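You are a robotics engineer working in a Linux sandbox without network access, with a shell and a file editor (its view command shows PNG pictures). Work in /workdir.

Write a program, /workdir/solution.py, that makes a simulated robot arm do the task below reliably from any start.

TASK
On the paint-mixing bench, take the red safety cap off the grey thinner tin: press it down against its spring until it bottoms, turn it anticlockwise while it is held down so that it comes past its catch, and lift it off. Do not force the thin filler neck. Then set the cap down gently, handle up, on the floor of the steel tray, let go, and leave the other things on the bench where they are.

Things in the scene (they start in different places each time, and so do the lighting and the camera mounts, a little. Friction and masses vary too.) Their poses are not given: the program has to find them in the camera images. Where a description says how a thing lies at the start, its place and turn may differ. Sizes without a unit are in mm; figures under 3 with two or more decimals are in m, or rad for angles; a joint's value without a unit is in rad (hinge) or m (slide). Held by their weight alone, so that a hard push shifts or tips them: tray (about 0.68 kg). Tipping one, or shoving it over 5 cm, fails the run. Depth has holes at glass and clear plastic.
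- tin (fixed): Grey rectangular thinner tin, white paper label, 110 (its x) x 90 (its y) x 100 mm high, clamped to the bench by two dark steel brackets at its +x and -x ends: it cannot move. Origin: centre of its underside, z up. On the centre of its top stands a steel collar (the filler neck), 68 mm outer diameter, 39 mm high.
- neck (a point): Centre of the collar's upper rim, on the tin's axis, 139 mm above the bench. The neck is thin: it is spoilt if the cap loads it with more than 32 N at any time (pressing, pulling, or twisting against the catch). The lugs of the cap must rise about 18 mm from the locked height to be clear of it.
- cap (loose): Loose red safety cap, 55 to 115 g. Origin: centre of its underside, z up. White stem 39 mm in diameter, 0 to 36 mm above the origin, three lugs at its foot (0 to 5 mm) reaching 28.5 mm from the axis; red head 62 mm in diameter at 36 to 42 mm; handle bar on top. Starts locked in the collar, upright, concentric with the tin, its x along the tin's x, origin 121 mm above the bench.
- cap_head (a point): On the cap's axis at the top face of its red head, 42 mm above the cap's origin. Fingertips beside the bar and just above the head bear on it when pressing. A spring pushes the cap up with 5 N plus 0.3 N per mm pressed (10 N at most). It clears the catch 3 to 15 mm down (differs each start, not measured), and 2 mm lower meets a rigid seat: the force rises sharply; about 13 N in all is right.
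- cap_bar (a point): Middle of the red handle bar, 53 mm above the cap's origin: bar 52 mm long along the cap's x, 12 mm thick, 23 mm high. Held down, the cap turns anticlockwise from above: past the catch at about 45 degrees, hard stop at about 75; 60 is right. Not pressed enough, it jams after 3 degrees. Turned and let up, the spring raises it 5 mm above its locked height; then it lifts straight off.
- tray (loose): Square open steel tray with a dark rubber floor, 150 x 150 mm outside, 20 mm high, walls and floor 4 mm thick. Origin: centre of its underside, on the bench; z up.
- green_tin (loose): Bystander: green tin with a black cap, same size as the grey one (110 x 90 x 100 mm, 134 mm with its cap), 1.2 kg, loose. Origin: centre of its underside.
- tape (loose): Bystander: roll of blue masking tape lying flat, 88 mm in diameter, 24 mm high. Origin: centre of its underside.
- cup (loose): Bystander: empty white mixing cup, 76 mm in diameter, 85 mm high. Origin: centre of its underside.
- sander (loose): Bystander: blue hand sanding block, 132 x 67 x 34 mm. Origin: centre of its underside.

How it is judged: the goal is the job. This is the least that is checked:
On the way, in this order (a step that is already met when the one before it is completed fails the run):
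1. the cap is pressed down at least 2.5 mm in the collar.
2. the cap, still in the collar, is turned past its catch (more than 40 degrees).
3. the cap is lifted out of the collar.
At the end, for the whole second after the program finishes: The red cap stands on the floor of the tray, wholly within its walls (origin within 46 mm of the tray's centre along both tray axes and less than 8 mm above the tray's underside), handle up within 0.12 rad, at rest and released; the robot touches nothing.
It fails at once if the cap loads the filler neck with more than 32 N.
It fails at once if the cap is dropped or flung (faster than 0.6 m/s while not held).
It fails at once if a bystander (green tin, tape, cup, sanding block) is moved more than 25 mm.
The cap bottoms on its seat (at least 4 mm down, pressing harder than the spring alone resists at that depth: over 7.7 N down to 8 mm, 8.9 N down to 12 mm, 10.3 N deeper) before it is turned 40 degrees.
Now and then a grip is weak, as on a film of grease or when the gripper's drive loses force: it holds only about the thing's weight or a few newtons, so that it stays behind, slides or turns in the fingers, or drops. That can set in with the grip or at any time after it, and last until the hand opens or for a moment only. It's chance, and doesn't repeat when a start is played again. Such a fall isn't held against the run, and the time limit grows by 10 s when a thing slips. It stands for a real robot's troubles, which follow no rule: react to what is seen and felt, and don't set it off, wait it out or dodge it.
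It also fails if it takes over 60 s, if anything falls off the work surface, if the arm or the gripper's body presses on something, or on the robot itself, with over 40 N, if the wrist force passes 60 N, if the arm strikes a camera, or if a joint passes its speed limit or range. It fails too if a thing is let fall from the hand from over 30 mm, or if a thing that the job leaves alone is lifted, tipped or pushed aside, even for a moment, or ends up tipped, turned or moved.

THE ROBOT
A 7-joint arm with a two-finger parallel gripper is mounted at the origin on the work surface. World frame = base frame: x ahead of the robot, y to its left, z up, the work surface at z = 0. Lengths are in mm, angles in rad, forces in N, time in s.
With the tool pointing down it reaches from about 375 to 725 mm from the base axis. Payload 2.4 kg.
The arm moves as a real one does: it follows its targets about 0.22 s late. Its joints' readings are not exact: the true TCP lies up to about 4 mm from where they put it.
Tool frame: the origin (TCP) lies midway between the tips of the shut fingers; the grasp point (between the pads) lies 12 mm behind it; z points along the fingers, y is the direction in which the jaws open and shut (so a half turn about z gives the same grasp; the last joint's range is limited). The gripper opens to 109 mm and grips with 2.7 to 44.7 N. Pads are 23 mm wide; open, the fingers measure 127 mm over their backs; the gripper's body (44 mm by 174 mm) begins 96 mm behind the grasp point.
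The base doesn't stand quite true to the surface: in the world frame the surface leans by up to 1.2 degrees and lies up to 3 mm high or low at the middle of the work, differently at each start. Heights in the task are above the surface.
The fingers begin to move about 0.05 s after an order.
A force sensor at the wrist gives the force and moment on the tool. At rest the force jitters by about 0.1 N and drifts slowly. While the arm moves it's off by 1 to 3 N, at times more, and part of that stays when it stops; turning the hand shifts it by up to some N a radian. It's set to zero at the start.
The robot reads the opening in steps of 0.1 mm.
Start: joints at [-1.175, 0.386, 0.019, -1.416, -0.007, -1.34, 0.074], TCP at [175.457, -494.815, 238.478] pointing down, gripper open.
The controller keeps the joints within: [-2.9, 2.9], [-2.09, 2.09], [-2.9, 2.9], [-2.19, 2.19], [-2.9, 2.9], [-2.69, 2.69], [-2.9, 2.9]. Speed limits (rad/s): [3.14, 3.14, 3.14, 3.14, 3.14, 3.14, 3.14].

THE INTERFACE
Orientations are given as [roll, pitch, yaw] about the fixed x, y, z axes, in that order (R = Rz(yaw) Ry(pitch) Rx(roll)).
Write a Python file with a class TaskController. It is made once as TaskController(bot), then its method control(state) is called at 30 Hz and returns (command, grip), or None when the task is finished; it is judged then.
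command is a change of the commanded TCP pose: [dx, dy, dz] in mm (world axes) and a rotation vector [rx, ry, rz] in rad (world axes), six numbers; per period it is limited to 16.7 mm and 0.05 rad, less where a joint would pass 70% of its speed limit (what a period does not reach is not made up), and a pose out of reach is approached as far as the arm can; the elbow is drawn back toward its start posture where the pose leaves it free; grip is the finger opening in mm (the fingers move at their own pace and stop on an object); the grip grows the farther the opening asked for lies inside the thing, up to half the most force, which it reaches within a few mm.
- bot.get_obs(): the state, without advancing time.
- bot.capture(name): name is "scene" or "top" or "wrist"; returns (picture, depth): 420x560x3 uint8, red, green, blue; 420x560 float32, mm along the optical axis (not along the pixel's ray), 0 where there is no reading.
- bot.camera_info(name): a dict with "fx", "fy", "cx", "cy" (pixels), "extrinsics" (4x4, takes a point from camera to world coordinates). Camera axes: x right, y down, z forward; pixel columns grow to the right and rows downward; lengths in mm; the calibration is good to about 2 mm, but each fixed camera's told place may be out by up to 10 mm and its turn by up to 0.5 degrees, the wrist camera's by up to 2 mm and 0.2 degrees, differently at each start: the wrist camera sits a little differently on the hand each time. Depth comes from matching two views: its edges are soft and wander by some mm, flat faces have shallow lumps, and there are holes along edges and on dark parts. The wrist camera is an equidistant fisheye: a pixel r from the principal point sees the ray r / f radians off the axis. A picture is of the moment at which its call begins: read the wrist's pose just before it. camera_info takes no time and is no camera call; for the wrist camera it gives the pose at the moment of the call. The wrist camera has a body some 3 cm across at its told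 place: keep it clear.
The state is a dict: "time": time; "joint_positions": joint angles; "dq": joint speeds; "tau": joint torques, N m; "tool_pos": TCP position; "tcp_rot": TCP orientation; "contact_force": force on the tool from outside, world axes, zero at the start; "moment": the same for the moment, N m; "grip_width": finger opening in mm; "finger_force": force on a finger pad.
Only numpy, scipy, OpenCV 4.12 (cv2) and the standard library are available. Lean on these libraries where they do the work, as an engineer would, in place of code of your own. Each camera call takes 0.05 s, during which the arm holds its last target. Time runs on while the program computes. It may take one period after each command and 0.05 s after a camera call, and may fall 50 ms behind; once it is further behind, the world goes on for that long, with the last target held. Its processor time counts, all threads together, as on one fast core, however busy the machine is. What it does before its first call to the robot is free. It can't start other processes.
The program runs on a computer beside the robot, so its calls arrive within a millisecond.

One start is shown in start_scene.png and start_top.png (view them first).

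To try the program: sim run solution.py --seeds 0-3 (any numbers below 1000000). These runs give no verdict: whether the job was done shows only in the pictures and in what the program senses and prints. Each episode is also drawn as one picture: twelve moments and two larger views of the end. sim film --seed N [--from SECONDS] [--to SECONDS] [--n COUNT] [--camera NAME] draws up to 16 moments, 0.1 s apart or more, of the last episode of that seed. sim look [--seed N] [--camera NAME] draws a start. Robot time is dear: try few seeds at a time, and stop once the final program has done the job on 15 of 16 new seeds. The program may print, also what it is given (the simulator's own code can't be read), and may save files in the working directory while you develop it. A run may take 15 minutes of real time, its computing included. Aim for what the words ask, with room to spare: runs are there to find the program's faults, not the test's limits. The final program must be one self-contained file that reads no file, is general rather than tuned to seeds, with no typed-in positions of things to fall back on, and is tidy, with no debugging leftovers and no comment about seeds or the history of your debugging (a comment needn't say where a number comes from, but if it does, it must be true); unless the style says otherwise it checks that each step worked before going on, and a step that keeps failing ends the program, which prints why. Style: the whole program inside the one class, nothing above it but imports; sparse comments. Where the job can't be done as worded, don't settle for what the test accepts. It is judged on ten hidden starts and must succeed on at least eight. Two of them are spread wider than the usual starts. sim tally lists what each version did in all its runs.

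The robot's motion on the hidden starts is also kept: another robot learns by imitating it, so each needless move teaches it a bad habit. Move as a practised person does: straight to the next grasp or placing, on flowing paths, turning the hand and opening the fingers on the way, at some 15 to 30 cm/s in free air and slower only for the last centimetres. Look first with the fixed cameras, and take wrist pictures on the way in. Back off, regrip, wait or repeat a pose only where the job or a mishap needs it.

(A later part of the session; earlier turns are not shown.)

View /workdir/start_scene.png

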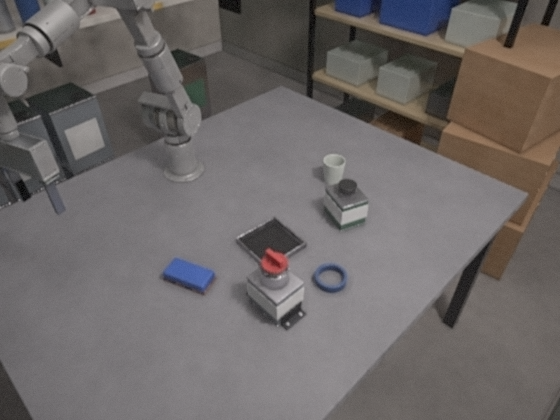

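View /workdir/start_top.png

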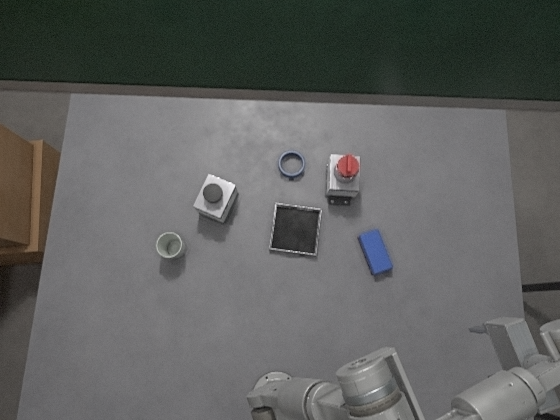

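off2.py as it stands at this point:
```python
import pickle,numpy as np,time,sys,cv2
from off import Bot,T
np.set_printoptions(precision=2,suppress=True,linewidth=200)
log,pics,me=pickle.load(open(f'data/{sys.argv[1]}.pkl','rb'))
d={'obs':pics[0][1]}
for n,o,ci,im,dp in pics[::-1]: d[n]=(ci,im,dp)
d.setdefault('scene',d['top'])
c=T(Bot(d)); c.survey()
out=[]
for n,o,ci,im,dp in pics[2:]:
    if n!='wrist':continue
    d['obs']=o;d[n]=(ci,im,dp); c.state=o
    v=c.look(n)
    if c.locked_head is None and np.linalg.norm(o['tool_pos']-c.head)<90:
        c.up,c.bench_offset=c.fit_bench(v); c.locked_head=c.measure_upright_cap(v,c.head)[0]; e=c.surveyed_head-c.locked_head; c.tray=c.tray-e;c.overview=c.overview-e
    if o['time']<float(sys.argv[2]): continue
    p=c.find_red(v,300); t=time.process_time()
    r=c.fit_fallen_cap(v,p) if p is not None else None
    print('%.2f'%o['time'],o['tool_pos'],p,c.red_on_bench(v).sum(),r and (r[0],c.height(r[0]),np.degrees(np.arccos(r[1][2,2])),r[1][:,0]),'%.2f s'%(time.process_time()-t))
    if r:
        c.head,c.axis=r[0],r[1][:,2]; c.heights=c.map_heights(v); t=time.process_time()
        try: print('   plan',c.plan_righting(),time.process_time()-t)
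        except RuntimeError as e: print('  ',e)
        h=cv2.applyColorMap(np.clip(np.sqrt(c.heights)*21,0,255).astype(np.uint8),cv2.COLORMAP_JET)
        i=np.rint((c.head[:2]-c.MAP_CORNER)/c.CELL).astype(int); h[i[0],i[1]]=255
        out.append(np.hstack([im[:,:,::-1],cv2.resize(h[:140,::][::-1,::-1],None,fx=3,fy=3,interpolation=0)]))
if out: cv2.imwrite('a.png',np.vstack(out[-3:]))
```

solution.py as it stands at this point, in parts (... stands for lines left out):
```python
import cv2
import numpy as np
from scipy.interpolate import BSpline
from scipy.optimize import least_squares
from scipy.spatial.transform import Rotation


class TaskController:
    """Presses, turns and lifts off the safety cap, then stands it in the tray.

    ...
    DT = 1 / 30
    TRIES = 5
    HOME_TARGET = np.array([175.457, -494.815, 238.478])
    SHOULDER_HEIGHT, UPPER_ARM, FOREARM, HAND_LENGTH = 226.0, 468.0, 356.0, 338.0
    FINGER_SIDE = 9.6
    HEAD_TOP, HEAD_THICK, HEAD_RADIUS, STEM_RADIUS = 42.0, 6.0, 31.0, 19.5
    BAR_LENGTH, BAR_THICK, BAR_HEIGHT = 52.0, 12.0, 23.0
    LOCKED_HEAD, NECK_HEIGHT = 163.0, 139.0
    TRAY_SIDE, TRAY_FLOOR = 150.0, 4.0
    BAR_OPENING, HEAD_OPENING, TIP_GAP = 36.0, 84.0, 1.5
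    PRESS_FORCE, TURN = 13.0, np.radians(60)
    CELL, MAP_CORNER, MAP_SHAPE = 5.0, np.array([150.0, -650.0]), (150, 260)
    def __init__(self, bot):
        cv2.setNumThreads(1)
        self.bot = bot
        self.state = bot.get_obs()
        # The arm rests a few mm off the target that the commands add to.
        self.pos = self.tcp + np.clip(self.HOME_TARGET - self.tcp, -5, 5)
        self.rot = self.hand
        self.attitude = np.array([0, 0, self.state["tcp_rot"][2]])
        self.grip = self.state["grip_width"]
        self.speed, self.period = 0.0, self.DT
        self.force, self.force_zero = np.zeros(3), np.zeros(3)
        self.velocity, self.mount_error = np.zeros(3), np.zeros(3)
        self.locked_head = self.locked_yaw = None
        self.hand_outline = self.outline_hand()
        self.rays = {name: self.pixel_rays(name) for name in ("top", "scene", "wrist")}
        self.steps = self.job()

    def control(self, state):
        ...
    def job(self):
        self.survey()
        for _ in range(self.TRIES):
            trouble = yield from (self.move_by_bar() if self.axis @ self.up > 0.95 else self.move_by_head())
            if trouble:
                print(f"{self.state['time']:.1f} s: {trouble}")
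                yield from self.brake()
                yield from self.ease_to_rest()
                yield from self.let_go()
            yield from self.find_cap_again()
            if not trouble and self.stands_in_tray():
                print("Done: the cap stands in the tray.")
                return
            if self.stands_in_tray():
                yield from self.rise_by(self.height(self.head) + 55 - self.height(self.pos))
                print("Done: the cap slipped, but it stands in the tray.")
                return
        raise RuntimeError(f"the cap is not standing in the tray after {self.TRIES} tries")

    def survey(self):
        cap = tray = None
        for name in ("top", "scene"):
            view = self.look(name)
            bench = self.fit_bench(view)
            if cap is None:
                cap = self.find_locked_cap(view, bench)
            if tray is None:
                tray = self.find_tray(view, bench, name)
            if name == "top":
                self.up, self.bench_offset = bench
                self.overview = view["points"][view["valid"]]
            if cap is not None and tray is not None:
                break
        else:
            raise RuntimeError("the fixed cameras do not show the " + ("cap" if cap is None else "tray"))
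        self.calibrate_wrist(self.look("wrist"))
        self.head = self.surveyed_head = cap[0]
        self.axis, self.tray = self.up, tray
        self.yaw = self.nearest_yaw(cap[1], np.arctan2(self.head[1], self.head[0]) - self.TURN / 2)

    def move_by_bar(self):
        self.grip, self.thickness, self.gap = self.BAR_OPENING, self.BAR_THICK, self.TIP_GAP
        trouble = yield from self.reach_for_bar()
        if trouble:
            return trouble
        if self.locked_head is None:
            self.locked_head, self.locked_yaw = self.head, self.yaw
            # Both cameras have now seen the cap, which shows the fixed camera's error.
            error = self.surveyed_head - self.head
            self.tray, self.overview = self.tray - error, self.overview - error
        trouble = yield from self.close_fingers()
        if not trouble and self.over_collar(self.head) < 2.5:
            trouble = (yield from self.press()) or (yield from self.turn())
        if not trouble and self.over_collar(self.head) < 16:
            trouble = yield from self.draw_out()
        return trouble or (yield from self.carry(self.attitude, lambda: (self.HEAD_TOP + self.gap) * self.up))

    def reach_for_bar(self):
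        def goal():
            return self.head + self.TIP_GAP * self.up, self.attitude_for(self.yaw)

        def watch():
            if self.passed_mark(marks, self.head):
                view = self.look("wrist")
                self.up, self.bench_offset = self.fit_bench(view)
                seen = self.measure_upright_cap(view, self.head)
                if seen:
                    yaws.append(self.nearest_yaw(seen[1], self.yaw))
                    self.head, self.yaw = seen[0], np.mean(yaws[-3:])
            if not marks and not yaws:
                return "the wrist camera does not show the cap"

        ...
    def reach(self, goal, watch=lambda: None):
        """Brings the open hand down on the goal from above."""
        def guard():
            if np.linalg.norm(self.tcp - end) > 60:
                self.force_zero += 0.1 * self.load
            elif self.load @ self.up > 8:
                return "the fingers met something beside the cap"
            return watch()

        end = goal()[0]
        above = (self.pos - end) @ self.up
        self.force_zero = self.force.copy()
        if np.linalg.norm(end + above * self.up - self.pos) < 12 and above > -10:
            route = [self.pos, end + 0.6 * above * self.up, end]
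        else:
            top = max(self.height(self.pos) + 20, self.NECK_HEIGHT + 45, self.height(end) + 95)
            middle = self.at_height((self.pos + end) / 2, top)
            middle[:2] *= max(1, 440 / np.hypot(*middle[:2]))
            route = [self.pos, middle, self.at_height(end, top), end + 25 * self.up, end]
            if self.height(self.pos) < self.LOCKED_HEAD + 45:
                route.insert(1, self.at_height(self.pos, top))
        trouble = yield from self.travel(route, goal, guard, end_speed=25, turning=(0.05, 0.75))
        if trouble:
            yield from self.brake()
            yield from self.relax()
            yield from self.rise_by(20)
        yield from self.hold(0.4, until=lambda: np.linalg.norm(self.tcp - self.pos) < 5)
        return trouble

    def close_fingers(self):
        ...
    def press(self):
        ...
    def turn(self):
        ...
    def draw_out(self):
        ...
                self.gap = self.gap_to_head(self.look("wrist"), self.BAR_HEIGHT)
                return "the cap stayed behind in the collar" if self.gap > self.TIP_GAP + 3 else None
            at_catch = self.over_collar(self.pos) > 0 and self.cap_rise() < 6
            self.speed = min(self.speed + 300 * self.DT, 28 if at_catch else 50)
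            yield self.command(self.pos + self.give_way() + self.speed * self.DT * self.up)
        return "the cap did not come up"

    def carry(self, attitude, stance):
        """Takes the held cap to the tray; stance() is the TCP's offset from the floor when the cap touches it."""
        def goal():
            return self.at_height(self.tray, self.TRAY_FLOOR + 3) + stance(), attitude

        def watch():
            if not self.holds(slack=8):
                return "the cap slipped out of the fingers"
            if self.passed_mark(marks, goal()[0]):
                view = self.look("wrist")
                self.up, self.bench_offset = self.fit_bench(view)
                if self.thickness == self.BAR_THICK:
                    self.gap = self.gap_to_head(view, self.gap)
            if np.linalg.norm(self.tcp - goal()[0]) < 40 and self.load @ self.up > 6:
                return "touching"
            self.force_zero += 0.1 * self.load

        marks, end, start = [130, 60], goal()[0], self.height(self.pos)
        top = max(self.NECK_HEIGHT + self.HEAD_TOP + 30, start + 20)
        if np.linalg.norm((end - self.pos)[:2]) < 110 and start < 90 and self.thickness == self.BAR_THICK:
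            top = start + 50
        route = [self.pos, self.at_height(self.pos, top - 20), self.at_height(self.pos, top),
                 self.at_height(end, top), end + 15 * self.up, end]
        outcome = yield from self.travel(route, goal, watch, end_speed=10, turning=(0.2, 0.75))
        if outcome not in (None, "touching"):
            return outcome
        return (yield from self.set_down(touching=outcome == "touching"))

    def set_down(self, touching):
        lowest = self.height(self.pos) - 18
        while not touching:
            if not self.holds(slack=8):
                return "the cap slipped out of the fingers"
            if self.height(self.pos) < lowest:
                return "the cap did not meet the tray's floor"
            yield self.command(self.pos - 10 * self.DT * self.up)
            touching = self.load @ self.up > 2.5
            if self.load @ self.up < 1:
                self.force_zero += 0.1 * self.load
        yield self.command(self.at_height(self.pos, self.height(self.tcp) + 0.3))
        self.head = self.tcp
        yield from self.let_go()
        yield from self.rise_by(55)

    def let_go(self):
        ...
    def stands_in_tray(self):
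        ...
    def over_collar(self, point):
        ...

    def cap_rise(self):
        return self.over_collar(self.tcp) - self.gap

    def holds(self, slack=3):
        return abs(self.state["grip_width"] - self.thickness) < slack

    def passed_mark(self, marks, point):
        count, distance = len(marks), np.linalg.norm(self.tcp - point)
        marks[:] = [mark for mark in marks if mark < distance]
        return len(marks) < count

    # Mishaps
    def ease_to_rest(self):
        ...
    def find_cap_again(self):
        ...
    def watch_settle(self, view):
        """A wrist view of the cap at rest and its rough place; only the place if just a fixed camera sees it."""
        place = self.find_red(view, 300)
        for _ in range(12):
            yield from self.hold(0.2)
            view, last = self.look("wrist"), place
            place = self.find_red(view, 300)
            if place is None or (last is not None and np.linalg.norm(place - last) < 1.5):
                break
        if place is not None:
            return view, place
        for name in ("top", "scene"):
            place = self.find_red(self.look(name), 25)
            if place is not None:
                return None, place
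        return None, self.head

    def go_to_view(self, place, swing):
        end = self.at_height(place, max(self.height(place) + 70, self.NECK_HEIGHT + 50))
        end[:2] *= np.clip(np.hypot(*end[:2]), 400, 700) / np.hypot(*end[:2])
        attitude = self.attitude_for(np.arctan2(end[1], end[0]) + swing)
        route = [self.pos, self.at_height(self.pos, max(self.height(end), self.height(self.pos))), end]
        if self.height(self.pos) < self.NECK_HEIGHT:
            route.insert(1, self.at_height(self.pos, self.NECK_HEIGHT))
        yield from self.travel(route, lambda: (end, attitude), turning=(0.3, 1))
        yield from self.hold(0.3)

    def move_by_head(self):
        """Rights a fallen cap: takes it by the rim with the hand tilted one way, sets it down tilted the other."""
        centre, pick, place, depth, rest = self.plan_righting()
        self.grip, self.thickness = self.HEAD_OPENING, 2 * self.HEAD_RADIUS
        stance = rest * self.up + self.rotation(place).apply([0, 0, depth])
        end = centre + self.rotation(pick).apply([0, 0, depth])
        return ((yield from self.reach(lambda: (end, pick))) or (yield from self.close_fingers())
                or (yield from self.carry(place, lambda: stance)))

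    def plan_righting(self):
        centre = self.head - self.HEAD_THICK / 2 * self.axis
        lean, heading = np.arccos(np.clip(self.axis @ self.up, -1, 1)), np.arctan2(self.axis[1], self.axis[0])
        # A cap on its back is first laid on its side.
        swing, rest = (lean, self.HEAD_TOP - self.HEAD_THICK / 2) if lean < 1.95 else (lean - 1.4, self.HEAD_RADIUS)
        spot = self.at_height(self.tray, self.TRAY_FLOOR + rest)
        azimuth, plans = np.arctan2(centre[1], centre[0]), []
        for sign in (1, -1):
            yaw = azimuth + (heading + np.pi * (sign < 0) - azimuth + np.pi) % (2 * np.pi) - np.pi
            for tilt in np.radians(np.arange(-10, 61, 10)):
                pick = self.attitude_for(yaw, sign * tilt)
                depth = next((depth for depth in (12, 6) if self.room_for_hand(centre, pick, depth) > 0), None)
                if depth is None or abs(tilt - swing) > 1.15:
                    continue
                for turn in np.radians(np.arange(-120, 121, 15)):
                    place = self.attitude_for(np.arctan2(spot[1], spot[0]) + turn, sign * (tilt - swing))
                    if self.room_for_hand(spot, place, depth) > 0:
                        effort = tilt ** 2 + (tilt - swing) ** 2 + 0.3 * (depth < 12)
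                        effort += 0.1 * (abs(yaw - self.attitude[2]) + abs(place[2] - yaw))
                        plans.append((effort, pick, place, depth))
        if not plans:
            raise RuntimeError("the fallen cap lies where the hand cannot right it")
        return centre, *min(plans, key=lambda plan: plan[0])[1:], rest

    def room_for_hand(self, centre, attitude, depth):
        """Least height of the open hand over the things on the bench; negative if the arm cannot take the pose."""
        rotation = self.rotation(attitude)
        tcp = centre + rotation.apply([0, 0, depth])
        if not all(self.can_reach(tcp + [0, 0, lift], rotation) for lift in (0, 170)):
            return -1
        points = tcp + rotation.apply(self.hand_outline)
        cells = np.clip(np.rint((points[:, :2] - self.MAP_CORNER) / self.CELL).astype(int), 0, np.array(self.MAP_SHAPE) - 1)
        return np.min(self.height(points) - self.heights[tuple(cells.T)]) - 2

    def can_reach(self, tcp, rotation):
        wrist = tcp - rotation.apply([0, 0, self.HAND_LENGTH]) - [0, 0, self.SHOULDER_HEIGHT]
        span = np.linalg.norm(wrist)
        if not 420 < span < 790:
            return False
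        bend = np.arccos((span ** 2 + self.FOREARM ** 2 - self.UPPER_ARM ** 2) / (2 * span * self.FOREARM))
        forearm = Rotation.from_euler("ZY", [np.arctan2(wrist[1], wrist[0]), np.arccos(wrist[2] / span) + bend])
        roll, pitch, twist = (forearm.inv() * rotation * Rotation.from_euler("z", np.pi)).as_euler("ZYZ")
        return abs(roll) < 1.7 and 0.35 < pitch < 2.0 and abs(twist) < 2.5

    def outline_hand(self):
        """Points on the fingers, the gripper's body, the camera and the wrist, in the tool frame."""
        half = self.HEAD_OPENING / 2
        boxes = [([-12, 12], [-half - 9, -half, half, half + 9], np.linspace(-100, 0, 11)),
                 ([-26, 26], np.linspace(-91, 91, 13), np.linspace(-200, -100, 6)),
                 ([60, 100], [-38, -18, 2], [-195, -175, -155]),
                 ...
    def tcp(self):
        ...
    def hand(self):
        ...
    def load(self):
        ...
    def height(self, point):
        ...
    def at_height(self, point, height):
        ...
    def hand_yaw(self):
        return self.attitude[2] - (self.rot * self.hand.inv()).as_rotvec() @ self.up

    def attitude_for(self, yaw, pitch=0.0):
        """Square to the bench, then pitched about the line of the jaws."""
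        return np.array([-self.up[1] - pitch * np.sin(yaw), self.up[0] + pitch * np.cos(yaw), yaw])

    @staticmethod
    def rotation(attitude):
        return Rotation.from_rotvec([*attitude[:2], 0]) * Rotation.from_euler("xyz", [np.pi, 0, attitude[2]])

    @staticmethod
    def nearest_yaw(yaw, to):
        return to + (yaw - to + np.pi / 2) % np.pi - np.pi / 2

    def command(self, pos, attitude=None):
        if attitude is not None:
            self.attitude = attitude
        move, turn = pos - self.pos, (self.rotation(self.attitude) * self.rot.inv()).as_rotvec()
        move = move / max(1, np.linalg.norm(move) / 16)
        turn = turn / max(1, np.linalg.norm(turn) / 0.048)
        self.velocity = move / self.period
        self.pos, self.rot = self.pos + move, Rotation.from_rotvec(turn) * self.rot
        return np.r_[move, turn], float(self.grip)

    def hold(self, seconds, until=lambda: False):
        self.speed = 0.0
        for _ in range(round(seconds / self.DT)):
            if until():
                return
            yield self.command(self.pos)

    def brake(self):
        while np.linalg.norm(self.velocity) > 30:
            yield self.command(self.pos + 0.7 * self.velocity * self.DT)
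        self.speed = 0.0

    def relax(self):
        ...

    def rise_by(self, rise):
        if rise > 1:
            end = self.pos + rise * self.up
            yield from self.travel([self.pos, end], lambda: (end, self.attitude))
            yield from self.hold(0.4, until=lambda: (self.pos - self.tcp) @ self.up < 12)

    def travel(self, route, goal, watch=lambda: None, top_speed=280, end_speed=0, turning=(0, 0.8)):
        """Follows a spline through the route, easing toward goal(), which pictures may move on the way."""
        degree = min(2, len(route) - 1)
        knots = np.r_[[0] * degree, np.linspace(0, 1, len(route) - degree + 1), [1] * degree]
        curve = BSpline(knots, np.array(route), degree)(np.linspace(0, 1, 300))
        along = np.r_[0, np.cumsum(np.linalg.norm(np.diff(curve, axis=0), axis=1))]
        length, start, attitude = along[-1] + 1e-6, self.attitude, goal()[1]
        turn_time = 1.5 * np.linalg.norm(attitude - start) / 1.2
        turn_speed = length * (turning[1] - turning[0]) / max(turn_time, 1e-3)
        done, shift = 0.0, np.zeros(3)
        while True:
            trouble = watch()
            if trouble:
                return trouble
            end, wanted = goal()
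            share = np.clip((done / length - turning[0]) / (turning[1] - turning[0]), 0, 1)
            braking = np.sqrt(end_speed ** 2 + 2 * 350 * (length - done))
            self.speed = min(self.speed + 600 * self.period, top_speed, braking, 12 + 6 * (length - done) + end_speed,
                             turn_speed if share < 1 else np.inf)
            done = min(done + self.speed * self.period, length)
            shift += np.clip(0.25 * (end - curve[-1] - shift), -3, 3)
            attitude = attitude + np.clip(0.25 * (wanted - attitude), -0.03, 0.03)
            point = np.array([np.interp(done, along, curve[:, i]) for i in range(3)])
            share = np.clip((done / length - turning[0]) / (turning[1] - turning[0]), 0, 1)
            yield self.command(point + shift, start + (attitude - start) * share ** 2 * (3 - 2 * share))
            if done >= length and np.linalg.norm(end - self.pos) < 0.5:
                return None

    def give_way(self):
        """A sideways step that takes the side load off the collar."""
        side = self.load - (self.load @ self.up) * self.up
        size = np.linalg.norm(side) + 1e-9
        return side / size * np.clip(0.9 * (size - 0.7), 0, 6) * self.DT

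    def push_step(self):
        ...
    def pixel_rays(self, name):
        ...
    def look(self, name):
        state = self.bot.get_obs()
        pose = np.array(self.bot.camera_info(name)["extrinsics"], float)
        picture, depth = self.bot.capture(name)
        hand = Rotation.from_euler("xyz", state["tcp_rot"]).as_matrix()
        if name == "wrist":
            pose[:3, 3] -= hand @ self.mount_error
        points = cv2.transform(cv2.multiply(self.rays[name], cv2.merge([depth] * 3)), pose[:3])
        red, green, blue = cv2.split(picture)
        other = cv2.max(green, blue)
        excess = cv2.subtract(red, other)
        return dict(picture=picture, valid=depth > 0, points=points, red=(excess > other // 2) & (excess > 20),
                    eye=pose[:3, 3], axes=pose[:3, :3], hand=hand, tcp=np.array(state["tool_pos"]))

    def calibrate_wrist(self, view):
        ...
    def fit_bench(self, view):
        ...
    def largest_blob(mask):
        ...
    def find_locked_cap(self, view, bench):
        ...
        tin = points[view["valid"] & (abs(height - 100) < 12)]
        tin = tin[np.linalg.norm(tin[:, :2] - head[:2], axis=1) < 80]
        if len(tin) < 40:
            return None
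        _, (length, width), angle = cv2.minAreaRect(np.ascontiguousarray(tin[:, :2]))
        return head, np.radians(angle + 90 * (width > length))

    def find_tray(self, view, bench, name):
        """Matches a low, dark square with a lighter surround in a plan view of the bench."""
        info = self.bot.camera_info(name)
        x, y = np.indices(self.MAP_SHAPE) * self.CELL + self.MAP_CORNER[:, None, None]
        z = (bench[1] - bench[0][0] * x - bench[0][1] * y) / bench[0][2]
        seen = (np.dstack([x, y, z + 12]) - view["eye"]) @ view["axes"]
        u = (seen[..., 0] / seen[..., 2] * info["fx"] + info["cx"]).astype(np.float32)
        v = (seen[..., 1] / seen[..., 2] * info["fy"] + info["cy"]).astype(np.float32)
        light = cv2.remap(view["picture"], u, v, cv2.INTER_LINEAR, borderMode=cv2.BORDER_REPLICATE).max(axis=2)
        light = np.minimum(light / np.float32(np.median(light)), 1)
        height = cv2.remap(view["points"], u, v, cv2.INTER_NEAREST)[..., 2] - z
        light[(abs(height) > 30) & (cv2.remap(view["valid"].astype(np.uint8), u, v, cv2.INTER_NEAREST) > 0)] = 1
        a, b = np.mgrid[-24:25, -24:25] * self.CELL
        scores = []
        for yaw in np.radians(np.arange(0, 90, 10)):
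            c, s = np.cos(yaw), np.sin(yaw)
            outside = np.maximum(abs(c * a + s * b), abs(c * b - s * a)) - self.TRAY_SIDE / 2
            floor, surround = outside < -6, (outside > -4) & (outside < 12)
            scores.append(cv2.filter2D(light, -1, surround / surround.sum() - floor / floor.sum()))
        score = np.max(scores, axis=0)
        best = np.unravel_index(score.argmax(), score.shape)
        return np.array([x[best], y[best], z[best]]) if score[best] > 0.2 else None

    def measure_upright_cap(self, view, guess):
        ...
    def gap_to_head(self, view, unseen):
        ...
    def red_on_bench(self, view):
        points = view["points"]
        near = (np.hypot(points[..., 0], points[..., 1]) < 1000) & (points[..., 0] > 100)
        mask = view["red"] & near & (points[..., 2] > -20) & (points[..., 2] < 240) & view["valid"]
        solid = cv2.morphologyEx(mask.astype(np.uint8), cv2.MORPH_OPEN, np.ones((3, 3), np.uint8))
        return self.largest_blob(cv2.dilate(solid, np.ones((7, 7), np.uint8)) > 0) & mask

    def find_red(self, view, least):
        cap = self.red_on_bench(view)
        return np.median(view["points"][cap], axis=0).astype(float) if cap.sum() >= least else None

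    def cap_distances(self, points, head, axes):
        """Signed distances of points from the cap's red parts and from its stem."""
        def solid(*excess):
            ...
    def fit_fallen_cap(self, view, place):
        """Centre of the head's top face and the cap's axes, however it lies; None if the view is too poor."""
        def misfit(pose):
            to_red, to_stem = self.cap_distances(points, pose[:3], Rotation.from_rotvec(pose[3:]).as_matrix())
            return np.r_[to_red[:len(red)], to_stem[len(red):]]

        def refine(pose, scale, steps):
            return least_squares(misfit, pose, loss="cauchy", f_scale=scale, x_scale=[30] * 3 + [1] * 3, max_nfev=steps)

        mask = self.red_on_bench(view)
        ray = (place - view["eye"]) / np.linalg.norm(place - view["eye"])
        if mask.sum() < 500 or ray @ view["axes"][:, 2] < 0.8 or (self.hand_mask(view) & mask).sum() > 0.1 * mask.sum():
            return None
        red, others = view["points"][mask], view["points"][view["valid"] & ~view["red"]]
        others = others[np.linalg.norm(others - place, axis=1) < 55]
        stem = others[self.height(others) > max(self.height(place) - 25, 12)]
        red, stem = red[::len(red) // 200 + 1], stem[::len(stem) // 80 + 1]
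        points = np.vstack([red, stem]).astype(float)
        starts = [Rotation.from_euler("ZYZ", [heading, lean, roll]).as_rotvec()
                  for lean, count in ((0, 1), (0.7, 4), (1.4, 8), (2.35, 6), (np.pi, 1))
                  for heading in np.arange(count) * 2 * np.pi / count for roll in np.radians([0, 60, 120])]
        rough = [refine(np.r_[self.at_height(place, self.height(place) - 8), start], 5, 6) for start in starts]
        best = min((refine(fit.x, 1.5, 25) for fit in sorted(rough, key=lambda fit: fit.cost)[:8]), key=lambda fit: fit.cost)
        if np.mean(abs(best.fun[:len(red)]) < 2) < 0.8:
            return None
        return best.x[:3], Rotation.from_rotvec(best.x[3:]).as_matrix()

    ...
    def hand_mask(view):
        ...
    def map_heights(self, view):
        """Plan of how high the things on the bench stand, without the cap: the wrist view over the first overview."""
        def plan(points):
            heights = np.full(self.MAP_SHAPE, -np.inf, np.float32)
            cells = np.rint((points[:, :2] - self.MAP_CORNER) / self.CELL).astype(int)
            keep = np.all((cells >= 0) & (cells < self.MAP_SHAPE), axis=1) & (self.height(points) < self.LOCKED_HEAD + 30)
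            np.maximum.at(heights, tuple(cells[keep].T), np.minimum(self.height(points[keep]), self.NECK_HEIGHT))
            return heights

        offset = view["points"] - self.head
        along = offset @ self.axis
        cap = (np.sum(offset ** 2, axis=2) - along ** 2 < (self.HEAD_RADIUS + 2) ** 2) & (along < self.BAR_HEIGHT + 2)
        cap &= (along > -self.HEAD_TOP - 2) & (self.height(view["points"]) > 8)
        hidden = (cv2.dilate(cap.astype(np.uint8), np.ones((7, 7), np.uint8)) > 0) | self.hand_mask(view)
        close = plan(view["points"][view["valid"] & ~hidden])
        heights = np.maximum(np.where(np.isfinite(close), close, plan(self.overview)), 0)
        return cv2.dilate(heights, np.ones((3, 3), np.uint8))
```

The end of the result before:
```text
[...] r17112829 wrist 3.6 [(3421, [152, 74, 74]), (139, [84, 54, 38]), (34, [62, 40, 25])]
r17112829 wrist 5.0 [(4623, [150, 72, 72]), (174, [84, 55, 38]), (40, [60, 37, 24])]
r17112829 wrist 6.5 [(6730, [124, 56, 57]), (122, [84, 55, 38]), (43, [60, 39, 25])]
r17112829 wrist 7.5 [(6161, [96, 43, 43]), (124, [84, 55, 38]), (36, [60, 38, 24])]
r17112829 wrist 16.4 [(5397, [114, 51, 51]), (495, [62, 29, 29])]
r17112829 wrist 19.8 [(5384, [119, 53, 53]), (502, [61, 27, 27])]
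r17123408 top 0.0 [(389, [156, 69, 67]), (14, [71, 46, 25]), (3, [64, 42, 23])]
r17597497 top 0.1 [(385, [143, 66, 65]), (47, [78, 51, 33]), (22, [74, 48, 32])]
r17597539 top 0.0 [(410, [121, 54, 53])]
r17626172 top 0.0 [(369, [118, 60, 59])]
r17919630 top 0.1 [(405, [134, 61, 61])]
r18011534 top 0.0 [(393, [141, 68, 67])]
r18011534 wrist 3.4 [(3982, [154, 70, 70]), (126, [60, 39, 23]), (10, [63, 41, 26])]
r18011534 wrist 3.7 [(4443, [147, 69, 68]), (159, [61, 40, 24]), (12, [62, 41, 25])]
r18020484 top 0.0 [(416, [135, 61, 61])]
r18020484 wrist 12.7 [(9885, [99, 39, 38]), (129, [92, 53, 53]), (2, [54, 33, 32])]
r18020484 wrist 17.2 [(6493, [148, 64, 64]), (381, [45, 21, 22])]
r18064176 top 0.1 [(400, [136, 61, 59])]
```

```bash
cd /workdir; python3 - <<'E'
s=open('solution.py').read()
def rep(a,b):
    global s
    assert s.count(a)==1,(s.count(a),a)
    s=s.replace(a,b)
def between(a,b,new):
    global s
    i=s.index(a);j=s.index(b,i); s=s[:i]+new+s[j:]
between('            if trouble:\n                print(f"{self.state','        raise RuntimeError(f"the cap is not standing','''            if trouble:
                print(f"{self.state['time']:.1f} s: {trouble}")
                yield from self.halt()
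                yield from self.ease_to_rest()
                yield from self.let_go()
            yield from self.find_cap_again()
            if self.stands_in_tray():
                if trouble:
                    yield from self.rise_by(self.height(self.head) + 55 - self.height(self.pos))
                print("Done: the cap stands in the tray.")
                return
''')
rep('''                self.overview = view["points"][view["valid"]]
''','''                self.overview = view["points"][view["valid"]]
                self.overview[:, 2] = self.height(self.overview)
''')
rep('''            error = self.surveyed_head - self.head
''','''            error = (self.surveyed_head - self.head) * [1, 1, 0]
''')
rep('''        return trouble or (yield from self.carry(self.attitude, lambda: (self.HEAD_TOP + self.gap) * self.up))
''','''        return trouble or (yield from self.carry(
            self.attitude, lambda: self.at_height(self.tray, self.TRAY_FLOOR + self.HEAD_TOP + self.gap)))
''')
rep('''        trouble = yield from self.travel(route, goal, guard, end_speed=25, turning=(0.05, 0.75))
        if trouble:
            yield from self.brake()
            yield from self.relax()
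''','''        trouble = yield from self.travel(route, goal, guard, end_speed=25, turn_above=max(self.height(end) + 70, 165))
        if trouble:
            yield from self.halt()
''')
between('    def carry(','        def watch():','''    def carry(self, attitude, touchdown):
        """Carries the cap to where the TCP at touchdown() puts it on the surface, and sets it down."""
        def goal():
            return touchdown() + 3 * self.up, attitude

''')
between('        if np.linalg.norm((end - self.pos)[:2]) < 110','    def set_down','''        if np.linalg.norm((end - self.pos)[:2]) < 110 and start < 90 and self.thickness == self.BAR_THICK:
            top = start + 50
        route = [self.pos, self.at_height(self.pos, top - 12), self.at_height(self.pos, top),
                 self.at_height(end, top), end + 15 * self.up, end]
        outcome = yield from self.travel(route, goal, watch, top_speed=250, end_speed=10, turn_above=160)
        if outcome not in (None, "touching"):
            return outcome
        return (yield from self.set_down(touching=outcome == "touching"))

''')
rep('''            if not self.holds(slack=8):
                return "the cap slipped out of the fingers"
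            if self.passed''','''            if self.hand_empty():
                return "the cap slipped out of the fingers"
            if self.passed''')
rep('''            if not self.holds(slack=8):
                return "the cap slipped out of the fingers"
            if self.height''','''            if self.hand_empty():
                return "the cap slipped out of the fingers"
            if self.height''')
rep('the cap did not meet the tray\'s floor','the cap did not touch down')
rep('''    def passed_mark''','''    def hand_empty(self):
        return self.state["grip_width"] < 0.85 * self.thickness

    def passed_mark''')
between('    def brake(','    def relax','''    def halt(self):
        """Stops a climb or descent where the arm now is, not at the target it was trailing."""
        end = self.at_height(self.pos, self.height(self.tcp))
        while np.linalg.norm(end - self.pos) > 0.1:
            yield self.command(end)
        self.speed = 0.0

''')
rep('''        self.velocity = move / self.period
''','')
rep('self.velocity, self.mount_error = np.zeros(3), np.zeros(3)','self.mount_error = np.zeros(3)')
between('    def travel(','    def give_way','''    def travel(self, route, goal, watch=lambda: None, top_speed=280, end_speed=0, turn_above=0):
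        """Follows a spline through the route, easing toward goal(), which pictures may move on the way."""
        degree = min(2, len(route) - 1)
        knots = np.r_[[0] * degree, np.linspace(0, 1, len(route) - degree + 1), [1] * degree]
        curve = BSpline(knots, np.array(route), degree)(np.linspace(0, 1, 300))
        along = np.r_[0, np.cumsum(np.linalg.norm(np.diff(curve, axis=0), axis=1) + 1e-6)]
        high = along[self.height(curve) > turn_above]
        turn_start, turn_end = (high[0], high[-1]) if len(high) > 1 else (0, along[-1])
        start, attitude = self.attitude, goal()[1]
        turn_speed = 0.85 * (turn_end - turn_start) / (np.linalg.norm(attitude - start) + 1e-3)
        done, shift = 0.0, np.zeros(3)
        while True:
            trouble = watch()
            if trouble:
                return trouble
            end, wanted = goal()
            left = along[-1] - done
            self.speed = min(self.speed + 600 * self.period, top_speed,
                             np.sqrt(end_speed ** 2 + 600 * left), 12 + end_speed + 6 * left)
            if done < turn_end:
                self.speed = min(self.speed, np.sqrt(turn_speed ** 2 + 800 * max(turn_start - done, 0)))
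            done = min(done + self.speed * self.period, along[-1])
            shift += np.clip(0.25 * (end - curve[-1] - shift), -3, 3)
            attitude = attitude + np.clip(0.25 * (wanted - attitude), -0.03, 0.03)
            point = np.array([np.interp(done, along, curve[:, i]) for i in range(3)])
            share = np.clip((done - turn_start) / (turn_end - turn_start), 0, 1)
            yield self.command(point + shift, start + (attitude - start) * share ** 2 * (3 - 2 * share))
            if done >= along[-1] and np.linalg.norm(end - self.pos) < 0.5:
                return None

''')
rep('''lambda: (end, attitude), turning=(0.3, 1))''','''lambda: (end, attitude), turn_above=self.NECK_HEIGHT)''')
between('    def move_by_head','    def room_for_hand','''    def move_by_head(self):
        """Rights a fallen cap: takes it by the rim with the hand tilted one way, sets it down tilted the other."""
        centre = self.head - self.HEAD_THICK / 2 * self.axis
        lean = np.arccos(np.clip(self.axis @ self.up, -1, 1))
        picks = list(self.ways_to_pick(centre, lean))
        spot = self.at_height(self.tray, self.TRAY_FLOOR + self.HEAD_TOP - self.HEAD_THICK / 2)
        plans = list(self.ways_to_place(picks, spot, lean))
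        if not plans:
            # On its back or facing the wrong way: first lay it on its side where there is room.
            spot = self.at_height(self.open_spot(centre), self.HEAD_RADIUS)
            plans = list(self.ways_to_place(picks, spot, lean - 1.5, pick_again=True))
        if not plans:
            raise RuntimeError("the fallen cap lies where the hand cannot right it")
        _, pick, place, depth = min(plans, key=lambda plan: plan[0])
        self.grip, self.thickness = self.HEAD_OPENING, 2 * self.HEAD_RADIUS
        end = centre + self.rotation(pick).apply([0, 0, depth])
        touchdown = spot + self.rotation(place).apply([0, 0, depth])
        return ((yield from self.reach(lambda: (end, pick))) or (yield from self.close_fingers())
                or (yield from self.carry(place, lambda: touchdown)))

    def ways_to_pick(self, centre, lean):
        """Yaw, side, tilt toward the handle and reach past the head's centre of each grasp that has room."""
        azimuth = np.arctan2(centre[1], centre[0])
        headings = [np.arctan2(self.axis[1], self.axis[0])] if lean < 3.0 else np.arange(8) * np.pi / 4
        for heading, side, tilt in product(headings, (1, -1), np.radians(np.arange(-20, 61, 10))):
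            yaw = azimuth + (heading + np.pi * (side > 0) - azimuth) % (2 * np.pi) - np.pi
            for depth in (12, 6):
                if self.room_for_hand(centre, self.attitude_for(yaw, side * tilt), depth):
                    yield yaw, side, tilt, depth
                    break

    def ways_to_place(self, picks, spot, swing, pick_again=False):
        """Effort, both attitudes and reach of each way to swing the cap up by this angle and put it on the spot."""
        @cache
        def fits(yaw, pitch, depth):
            return self.room_for_hand(spot, self.attitude_for(yaw, pitch), depth)

        yaws = np.arctan2(spot[1], spot[0]) + np.radians(np.arange(-120, 121, 15))
        for (yaw, side, tilt, depth), new_yaw in product(picks, yaws):
            pitch = side * (tilt - swing)
            if abs(pitch) < 1.15 and fits(new_yaw, pitch, depth) and (not pick_again or fits(new_yaw, side * 0.7, 12)):
                effort = tilt ** 2 + pitch ** 2 + 0.3 * (depth < 12) + 0.2 * (abs(yaw - self.attitude[2]) + abs(new_yaw - yaw))
                yield effort, self.attitude_for(yaw, side * tilt), self.attitude_for(new_yaw, pitch), depth

    def open_spot(self, near):
        x, y = self.map_points()
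        taken = (self.heights > 14) | (np.hypot(x - self.tray[0], y - self.tray[1]) < 0.7 * self.TRAY_SIDE)
        room = self.CELL * cv2.distanceTransform((~taken).astype(np.uint8), cv2.DIST_L2, 5)
        merit = np.minimum(room, 130) - 0.1 * np.hypot(x - near[0], y - near[1])
        merit[(abs(np.hypot(x, y) - 530) > 70) | (x < 250)] = -np.inf
        best = np.unravel_index(merit.argmax(), merit.shape)
        return np.array([x[best], y[best], 0])

''')
rep('''        """Least height of the open hand over the things on the bench; negative if the arm cannot take the pose."""
''','''        """Whether the arm can bring the open hand straight down to this grasp without touching anything."""
''')
rep('            return -1\n','            return False\n')
rep('''        return np.min(self.height(points) - self.heights[tuple(cells.T)]) - 2
''','''        return np.all(self.height(points) > self.heights[tuple(cells.T)] + 2)
''')
rep('import cv2\n','from functools import cache\nfrom itertools import product\n\nimport cv2\n')
rep('''        x, y = np.indices(self.MAP_SHAPE) * self.CELL + self.MAP_CORNER[:, None, None]
''','''        x, y = self.map_points()
''')
rep('''    def find_tray(''','''    def map_points(self):
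        return np.indices(self.MAP_SHAPE) * self.CELL + self.MAP_CORNER[:, None, None]

    def find_tray(''')
rep('''        return dict(picture=picture, valid=depth > 0, points=points, red=(excess > other // 2) & (excess > 20),
''','''        is_red = (excess > other // 2) & (excess > 20) & (cv2.absdiff(green, blue) < excess // 3)
        return dict(picture=picture, valid=depth > 0, points=points, red=is_red,
''')
between('        solid = cv2.morphologyEx','    def find_red','''        return self.largest_blob(cv2.dilate(mask.astype(np.uint8), np.ones((7, 7), np.uint8)) > 0) & mask

''')
rep('''            keep = np.all((cells >= 0) & (cells < self.MAP_SHAPE), axis=1) & (self.height(points) < self.LOCKED_HEAD + 30)
            np.maximum.at(heights, tuple(cells[keep].T), np.minimum(self.height(points[keep]), self.NECK_HEIGHT))
''','''            keep = np.all((cells >= 0) & (cells < self.MAP_SHAPE), axis=1) & (points[:, 2] < self.LOCKED_HEAD + 30)
            np.maximum.at(heights, tuple(cells[keep].T), np.minimum(points[keep, 2], self.NECK_HEIGHT))
''')
rep('''        close = plan(view["points"][view["valid"] & ~hidden])
''','''        points = view["points"][view["valid"] & ~hidden]
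        close = plan(np.c_[points[:, :2], self.height(points)])
''')
rep('''        red, others = view["points"][mask], view["points"][view["valid"] & ~view["red"]]
''','''        inner = cv2.erode(mask.astype(np.uint8), np.ones((3, 3), np.uint8)) > 0
        red, others = view["points"][inner if inner.sum() > 200 else mask], view["points"][view["valid"] & ~view["red"]]
''')
rep('< 2) < 0.8:','< 2) < 0.75:')
rep('place = self.find_red(self.look(name), 25)','place = self.find_red(self.look(name), 15)')
rep('        return None, self.head\n','        return None, self.at_height(self.tcp, 180)\n')
open('solution.py','w').write(s)

t=open('off2.py').read()
t=t.replace('e=c.surveyed_head-c.locked_head','e=(c.surveyed_head-c.locked_head)*[1,1,0]')
t=t.replace("print('   plan',c.plan_righting(),time.process_time()-t)","""
            def fake(goal): print('   pick',goal()); return; yield
            def fc(a,td): print('   place',a,td(),'%.2f s'%(time.process_time()-t)); return; yield
            c.reach=fake; c.close_fingers=lambda: iter(()); c.carry=fc; list(c.move_by_head())""")
open('off2.py','w').write(t)
E
export OMP_NUM_THREADS=1; python3 off2.py r18020484 8.5; python3 off2.py r18064176 9.8;python3 off2.py r18011534 9.8
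```

```text
8.63 [536.05   3.68 120.33] [506.31  36.98  50.08] 2245 (array([499.59,  37.86,  34.99]), np.float64(35.85774652220829), np.float64(79.3559431480625), array([-0.38,  0.19, -0.9 ])) 1.51 s
   pick (array([499.3 ,  32.02,  29.18]), array([-0.5 ,  0.02, -1.62]))
   place [-0.86 -0.01  1.58] [535.92  -0.6   37.77] 0.04 s
8.88 [535.63   2.75 116.38] [492.16  29.98  47.  ] 2848 (array([486.56,  29.5 ,  34.66]), np.float64(35.75985256360265), np.float64(71.43997104871232), array([-0.05,  0.32, -0.95])) 1.19 s
   pick (array([486.58,  22.89,  29.03]), array([-0.68, -0.  , -1.57]))
   place [ 0.51 -0.29 -2.09] [537.47   6.86  36.68] 0.09 s
9.13 [534.91   2.54 115.3 ] [489.47  30.53  46.43] 2923 (array([484.23,  29.44,  34.57]), np.float64(35.6856499919253), np.float64(72.1681628135433), array([ 0.02,  0.31, -0.95])) 1.11 s
   pick (array([484.63,  19.06,  24.31]), array([-0.68, -0.03, -1.54]))
   place [ 0.52  0.29 -1.04] [532.59   9.83  31.74] 0.08 s
9.38 [534.38   2.58 114.85] [491.01  30.2   47.06] 2880 (array([485.63,  29.24,  34.62]), np.float64(35.7351365788292), np.float64(71.80718492239741), array([ 0.03, -0.31,  0.95])) 1.11 s
   pick (array([485.73,  22.62,  29.01]), array([-0.68, -0.01, -1.56]))
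   place [ 0.51  0.29 -1.04] [534.24   6.86  36.69] 0.07 s
9.63 [535.13   2.64 115.28] [491.53  30.18  46.67] 2908 (array([485.87,  29.25,  34.9 ]), np.float64(36.012486541139936), np.float64(71.29667529390207), array([-0.  ,  0.32, -0.95])) 1.22 s
   pick (array([485.91,  22.64,  29.27]), array([-0.68, -0.01, -1.57]))
   place [ 0.51 -0.28 -2.09] [537.47   6.84  36.68] 0.10 s
12.68 [485.24  16.81  26.64] [483.38  31.14  38.28] 9767 None 0.04 s
17.23 [535.56   8.08  80.91] [534.4    3.38  45.23] 6328 None 1.39 s
9.97 [557.36  32.88 196.83] [569.11 100.4   49.24] 743 (array([566.34,  95.89,  27.83]), np.float64(30.74483648500941), np.float64(104.56328007072186), array([0.14, 0.23, 0.96])) 1.34 s
   pick (array([564.43,  85.41,  19.43]), array([-0.69,  0.13, -1.74]))
   place [ 0.95 -0.58 -2.12] [553.27  -5.33  35.26] 0.03 s
10.22 [556.84  29.55 196.22] [568.89 100.24  49.59] 777 (array([566.95,  95.69,  27.79]), np.float64(30.709050749594727), np.float64(104.43716984868996), array([-0.07, -0.24, -0.97])) 1.33 s
   pick (array([564.88,  85.23,  19.38]), array([-0.69,  0.14, -1.76]))
   place [ 0.95 -0.58 -2.12] [553.26  -5.34  35.24] 0.03 s
15.89 [564.52  84.4   18.22] [570.38 103.99  50.14] 2574 None 0.04 s
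19.57 [552.9  -11.91  96.08] [533.84 -44.25 106.66] 2384 None 0.04 s
21.66 [554.06  -6.23  84.36] [536.22 -35.68  46.1 ] 3524 (array([547.34, -15.05,  46.12]), np.float64(48.57646230318727), np.float64(0.668605782928538), array([0.51, 0.86, 0.  ])) 1.20 s
   pick (array([547.18, -15.05,  31.13]), array([-0.  ,  0.01, -0.81]))
   place [-0.01  0.   -0.81] [547.66 -14.68  28.54] 0.12 s
21.91 [553.91  -5.34  90.38] [536.37 -35.17  46.13] 3781 (array([547.4 , -14.93,  46.02]), np.float64(48.47090911634204), np.float64(0.6515772108269221), array([-0.55, -0.84,  0.01])) 1.25 s
   pick (array([547.24, -14.96,  31.02]), array([-0.  ,  0.01,  0.02]))
   place [-0.    0.01 -0.03] [547.59 -14.58  28.54] 0.05 s
10.23 [460.26 192.73  91.47] [486.66  64.92  30.77] 670 None 0.05 s
10.48 [459.91 192.04  87.99] [489.68  58.27  30.86] 457 None 0.01 s
10.73 [459.41 191.72  87.12] [489.47  57.86  30.81] 472 None 0.02 s
12.85 [492.4   57.49 190.57] [482.53  60.04  30.91] 1035 (array([467.35,  49.82,  25.42]), np.float64(23.774508977245254), np.float64(178.7497265455949), array([-0.69, -0.72,  0.01])) 1.05 s
   pick (array([460.76,  56.34,  20.87]), array([ 0.62,  0.64, -0.79]))
   place [-0.76  0.   -1.55] [ 490.56 -128.44   22.51] 0.22 s
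13.10 [492.77  59.22 190.24] [482.6   59.52  30.94] 1014 (array([467.25,  49.97,  25.3 ]), np.float64(23.65000238765142), np.float64(178.55630228168633), array([0.14, 0.99, 0.02])) 0.94 s
   pick (array([467.12,  60.35,  22.36]), array([ 1.05,  0.02, -1.57]))
   place [-0.57  0.07 -1.66] [459.82 -46.7   22.2 ] 0.11 s
15.30 [485.79  58.67 190.66] [480.33  67.82  31.07] 867 (array([468.56,  48.27,  25.47]), np.float64(23.854475229325267), np.float64(178.76333508977166), array([-0.87,  0.49,  0.02])) 0.95 s
   pick (array([468.43,  57.52,  20.81]), array([ 0.88,  0.02, -1.57]))
   place [-0.75  0.09 -1.66] [ 479.65 -183.36   22.36] 0.11 s
15.55 [485.45  58.15 190.76] [479.63  67.77  31.03] 861 (array([467.85,  48.59,  25.25]), np.float64(23.617289567162885), np.float64(178.82796691004845), array([-0.53, -0.85,  0.01])) 0.91 s
   pick (array([467.71,  57.83,  20.59]), array([ 0.88,  0.02, -1.57]))
   place [-0.76 -0.04 -1.5 ] [ 506.01 -103.41   22.36] 0.11 s
```

```bash
cd /workdir; export OMP_NUM_THREADS=1; cp solution.py keep.py; python3 - <<'E'
s=open('solution.py').read()
s=s.replace("        if np.mean(abs(best.fun[:len(red)]) < 2)","        print(len(red),len(stem),best.cost,best.x[:3],np.degrees(np.arccos(Rotation.from_rotvec(best.x[3:]).as_matrix()[2,2])),np.mean(abs(best.fun[:len(red)]) < 2),[round(f.cost) for f in rough[:4]],sorted(round(f.cost) for f in rough)[:8])\n        if np.mean(abs(best.fun[:len(red)]) < 2)")
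open('solution.py','w').write(s)
E
python3 off2.py r18020484 17; python3 off2.py r17597497 10.9;  python3 off2.py r17626172 10.5; python3 off2.py r17112829 26; python3 off2.py r17123408 26; cp keep.py solution.py
```

```text
196 72 570.2268831987077 [529.37   2.79  49.57] 117.7327520936571 0.5663265306122449 [4449, 3787, 3832, 4392] [2848, 2880, 2890, 3029, 3097, 3126, 3215, 3218]
17.23 [535.56   8.08  80.91] [534.4    3.38  45.23] 6328 None 2.82 s
198 61 530.2024246582039 [408.41  93.54  63.34] 132.9819494010564 0.6212121212121212 [3051, 2841, 3430, 2977] [2493, 2526, 2564, 2576, 2578, 2579, 2598, 2618]
11.04 [416.02  86.94  97.01] [413.02  94.81  47.82] 5203 None 2.00 s
199 65 557.5635322542338 [448.31  39.62  57.15] 133.06261136981246 0.5527638190954773 [3667, 3553, 3600, 3689] [2595, 2622, 2639, 2657, 2671, 2691, 2725, 2768]
10.68 [446.12  38.37  94.12] [449.    41.7   43.84] 5430 None 1.40 s
200 68 564.7550162242368 [456.18  10.15  59.96] 128.618871354905 0.595 [3326, 3368, 4152, 3378] [2691, 2749, 2781, 2794, 2829, 2860, 2971, 3030]
27.05 [455.63  15.45 101.76] [458.48  19.18  50.1 ] 5292 None 1.46 s
200 65 575.7921009035218 [444.12  33.22  56.31] 128.25796361255772 0.59 [3726, 3275, 3202, 3684] [2722, 2732, 2759, 2849, 2929, 2951, 3051, 3085]
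26.68 [441.3   29.17 100.93] [441.53  33.27  46.51] 5573 None 5.26 s
```

```bash
cd /workdir; export OMP_NUM_THREADS=1; python3 - <<'E'
s=open('solution.py').read()
def between(a,b,new):
    global s
    i=s.index(a);j=s.index(b,i); s=s[:i]+new+s[j:]
between('        def misfit(pose):','        mask = self.red_on_bench(view)\n        ray','''        def misfit(pose, softness):
            to_red, to_stem = self.cap_distances(points, 30 * pose[:3], cv2.Rodrigues(pose[3:])[0])
            return softness * np.arctan(np.r_[to_red[:len(red)], to_stem[len(red):]] / softness)

        def refine(pose, softness, steps):
            pose = leastsq(misfit, pose, (softness,), full_output=True, maxfev=7 * steps, factor=0.3, diag=np.ones(6))[0]
            return np.sum(misfit(pose, 2) ** 2), pose

''')
between('        points = np.vstack([red, stem])','    @staticmethod\n    def hand_mask','''        points = np.vstack([red, stem]) - place
        starts = [np.r_[ray * behind / 30, Rotation.from_euler("ZYZ", [heading, lean, roll]).as_rotvec()]
                  for lean, count, behind in ((0, 1, 0), (0.7, 4, 3), (1.4, 8, 10), (2.35, 6, 8), (np.pi, 1, 6))
                  for heading in np.arange(count) * 2 * np.pi / count for roll in np.radians([0, 60, 120])]
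        rough = sorted((refine(start, 6, 7) for start in starts), key=lambda fit: fit[0])
        best = min((refine(pose, 2, 20) for _, pose in rough[:6]), key=lambda fit: fit[0])[1]
        if np.mean(abs(misfit(best, 2)[:len(red)]) < 1.5) < 0.75:
            return None
        return place + 30 * best[:3], cv2.Rodrigues(best[3:])[0]

''')
s=s.replace('import least_squares','import least_squares, leastsq')
open('solution.py','w').write(s)
open('keep.py','w').write(s)
s=s.replace("        if np.mean(abs(misfit(best, 2)","        print('      ',len(red),len(stem),np.mean(abs(misfit(best, 2)[:len(red)]) < 1.5),[round(f[0]) for f in rough[:10]])\n        if np.mean(abs(misfit(best, 2)")
open('solution.py','w').write(s)
E
(python3 off2.py r18020484 8.5; python3 off2.py r17597497 10.9;  python3 off2.py r17626172 10.5; python3 off2.py r17112829 26; python3 off2.py r17123408 26;python3 off2.py r18064176 9.8;python3 off2.py r18011534 9.8) | grep -v -e pick -e place | sed 's/np.float64//g; s/array//g'; cp keep.py solution.py
```

```text
       200 79 0.975 [187, 187, 202, 363, 370, 453, 456, 483, 498, 500]
8.63 [536.05   3.68 120.33] [506.31  36.98  50.08] 2245 (([499.6 ,  37.86,  34.99]), (35.8539634013637), (79.35336384562908), ([-0.38,  0.19, -0.9 ])) 1.01 s
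       186 72 0.9731182795698925 [369, 543, 560, 605, 606, 614, 631, 647, 658, 671]
8.88 [535.63   2.75 116.38] [492.16  29.98  47.  ] 2848 (([486.55,  29.53,  34.6 ]), (35.70208181366513), (71.31651899583348), ([-0.05,  0.32, -0.95])) 1.02 s
       198 75 0.9444444444444444 [338, 340, 506, 563, 574, 577, 618, 628, 639, 644]
9.13 [534.91   2.54 115.3 ] [489.47  30.53  46.43] 2923 (([484.23,  29.47,  34.55]), (35.66902366272386), (72.08837591172971), ([ 0.02,  0.31, -0.95])) 1.02 s
       187 71 0.9679144385026738 [342, 495, 508, 510, 544, 544, 562, 571, 573, 578]
9.38 [534.38   2.58 114.85] [491.01  30.2   47.06] 2880 (([485.61,  29.26,  34.57]), (35.68610902655573), (71.74647347503425), ([-0.03,  0.31, -0.95])) 0.96 s
       193 72 0.9585492227979274 [376, 553, 555, 564, 609, 611, 620, 620, 632, 645]
9.63 [535.13   2.64 115.28] [491.53  30.18  46.67] 2908 (([485.85,  29.28,  34.83]), (35.94674825817434), (71.24634139818124), ([ 0.  , -0.32,  0.95])) 1.14 s
12.68 [485.24  16.81  26.64] [483.38  31.14  38.28] 9767 None 0.04 s
       196 72 0.9081632653061225 [831, 838, 842, 982, 1003, 1013, 1016, 1024, 1029, 1040]
17.23 [535.56   8.08  80.91] [534.4    3.38  45.23] 6328 (([537.08,   2.3 ,  44.92]), (46.27192126756668), (1.0080237854317), ([-0.03,  1.  ,  0.02])) 0.96 s
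   the fallen cap lies where the hand cannot right it
       198 61 0.9545454545454546 [675, 675, 698, 705, 890, 898, 904, 906, 908, 913]
11.04 [416.02  86.94  97.01] [413.02  94.81  47.82] 5203 (([408.87,  91.65,  47.65]), (45.721982685602455), (1.5769969057345576), ([-0.87, -0.5 ,  0.03])) 1.32 s
       199 65 0.9296482412060302 [752, 753, 764, 784, 949, 977, 987, 993, 1002, 1020]
10.68 [446.12  38.37  94.12] [449.    41.7   43.84] 5430 (([445.99,  38.55,  43.48]), (46.277763623113366), (0.9655090854880934), ([0.8 , 0.6 , 0.01])) 1.47 s
       200 68 0.93 [746, 753, 762, 769, 921, 923, 938, 946, 954, 969]
27.05 [455.63  15.45 101.76] [458.48  19.18  50.1 ] 5292 (([456.36,  14.59,  49.75]), (45.73556945904577), (1.0175027177857614), ([-0.83, -0.56, -0.  ])) 1.13 s
       200 65 0.89 [730, 731, 735, 743, 831, 832, 904, 906, 919, 924]
26.68 [441.3   29.17 100.93] [441.53  33.27  46.51] 5573 (([443.9 ,  37.15,  46.21]), (45.48303658111393), (1.3722090591146903), ([ 0.14,  0.99, -0.01])) 0.81 s
       168 80 0.9583333333333334 [174, 174, 314, 315, 327, 369, 452, 481, 485, 490]
9.97 [557.36  32.88 196.83] [569.11 100.4   49.24] 743 (([566.33,  95.86,  27.83]), (30.736471293107275), (104.5307806787303), ([-0.14, -0.23, -0.96])) 0.98 s
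       176 77 0.9545454545454546 [168, 188, 254, 256, 267, 269, 277, 490, 491, 499]
10.22 [556.84  29.55 196.22] [568.89 100.24  49.59] 777 (([566.96,  95.69,  27.79]), (30.706984687572973), (104.41694504308889), ([-0.07, -0.24, -0.97])) 0.97 s
15.89 [564.52  84.4   18.22] [570.38 103.99  50.14] 2574 None 0.04 s
19.57 [552.9  -11.91  96.08] [533.84 -44.25 106.66] 2384 None 0.04 s
       191 78 1.0 [378, 398, 404, 427, 429, 449, 696, 735, 785, 799]
21.66 [554.06  -6.23  84.36] [536.22 -35.68  46.1 ] 3524 (([547.33, -15.05,  46.12]), (48.57177011983161), (0.6706163091450195), ([-0.51, -0.86, -0.  ])) 1.11 s
       194 78 1.0 [387, 401, 415, 420, 469, 691, 753, 772, 807, 839]
21.91 [553.91  -5.34  90.38] [536.37 -35.17  46.13] 3781 (([547.4 , -14.93,  45.98]), (48.436401024215), (0.7268626614566382), ([-0.5 , -0.86,  0.01])) 1.16 s
10.23 [460.26 192.73  91.47] [486.66  64.92  30.77] 670 None 0.04 s
10.48 [459.91 192.04  87.99] [489.68  58.27  30.86] 457 None 0.01 s
10.73 [459.41 191.72  87.12] [489.47  57.86  30.81] 472 None 0.01 s
       187 80 0.9518716577540107 [250, 250, 250, 252, 254, 256, 261, 272, 377, 464]
12.85 [492.4   57.49 190.57] [482.53  60.04  30.91] 1035 (([467.35,  49.86,  25.42]), (23.771184543757045), (178.74548071554025), ([-0.99, -0.16,  0.02])) 1.07 s
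       179 79 0.9106145251396648 [286, 287, 288, 292, 293, 296, 297, 313, 393, 431]
13.10 [492.77  59.22 190.24] [482.6   59.52  30.94] 1014 (([467.29,  49.96,  25.3 ]), (23.653687962707636), (178.5558998678031), ([-0.31,  0.95,  0.02])) 0.78 s
       197 78 0.9543147208121827 [286, 286, 287, 289, 293, 296, 298, 299, 301, 302]
15.30 [485.79  58.67 190.66] [480.33  67.82  31.07] 867 (([468.21,  48.37,  25.47]), (23.84910109524462), (178.84860730642862), ([-1.  , -0.  ,  0.02])) 0.81 s
       194 79 0.9690721649484536 [270, 271, 271, 272, 272, 273, 273, 275, 278, 295]
15.55 [485.45  58.15 190.76] [479.63  67.77  31.03] 861 (([467.82,  48.6 ,  25.25]), (23.615418945008464), (178.84230762477395), ([ 0.63,  0.78, -0.01])) 0.78 s
```

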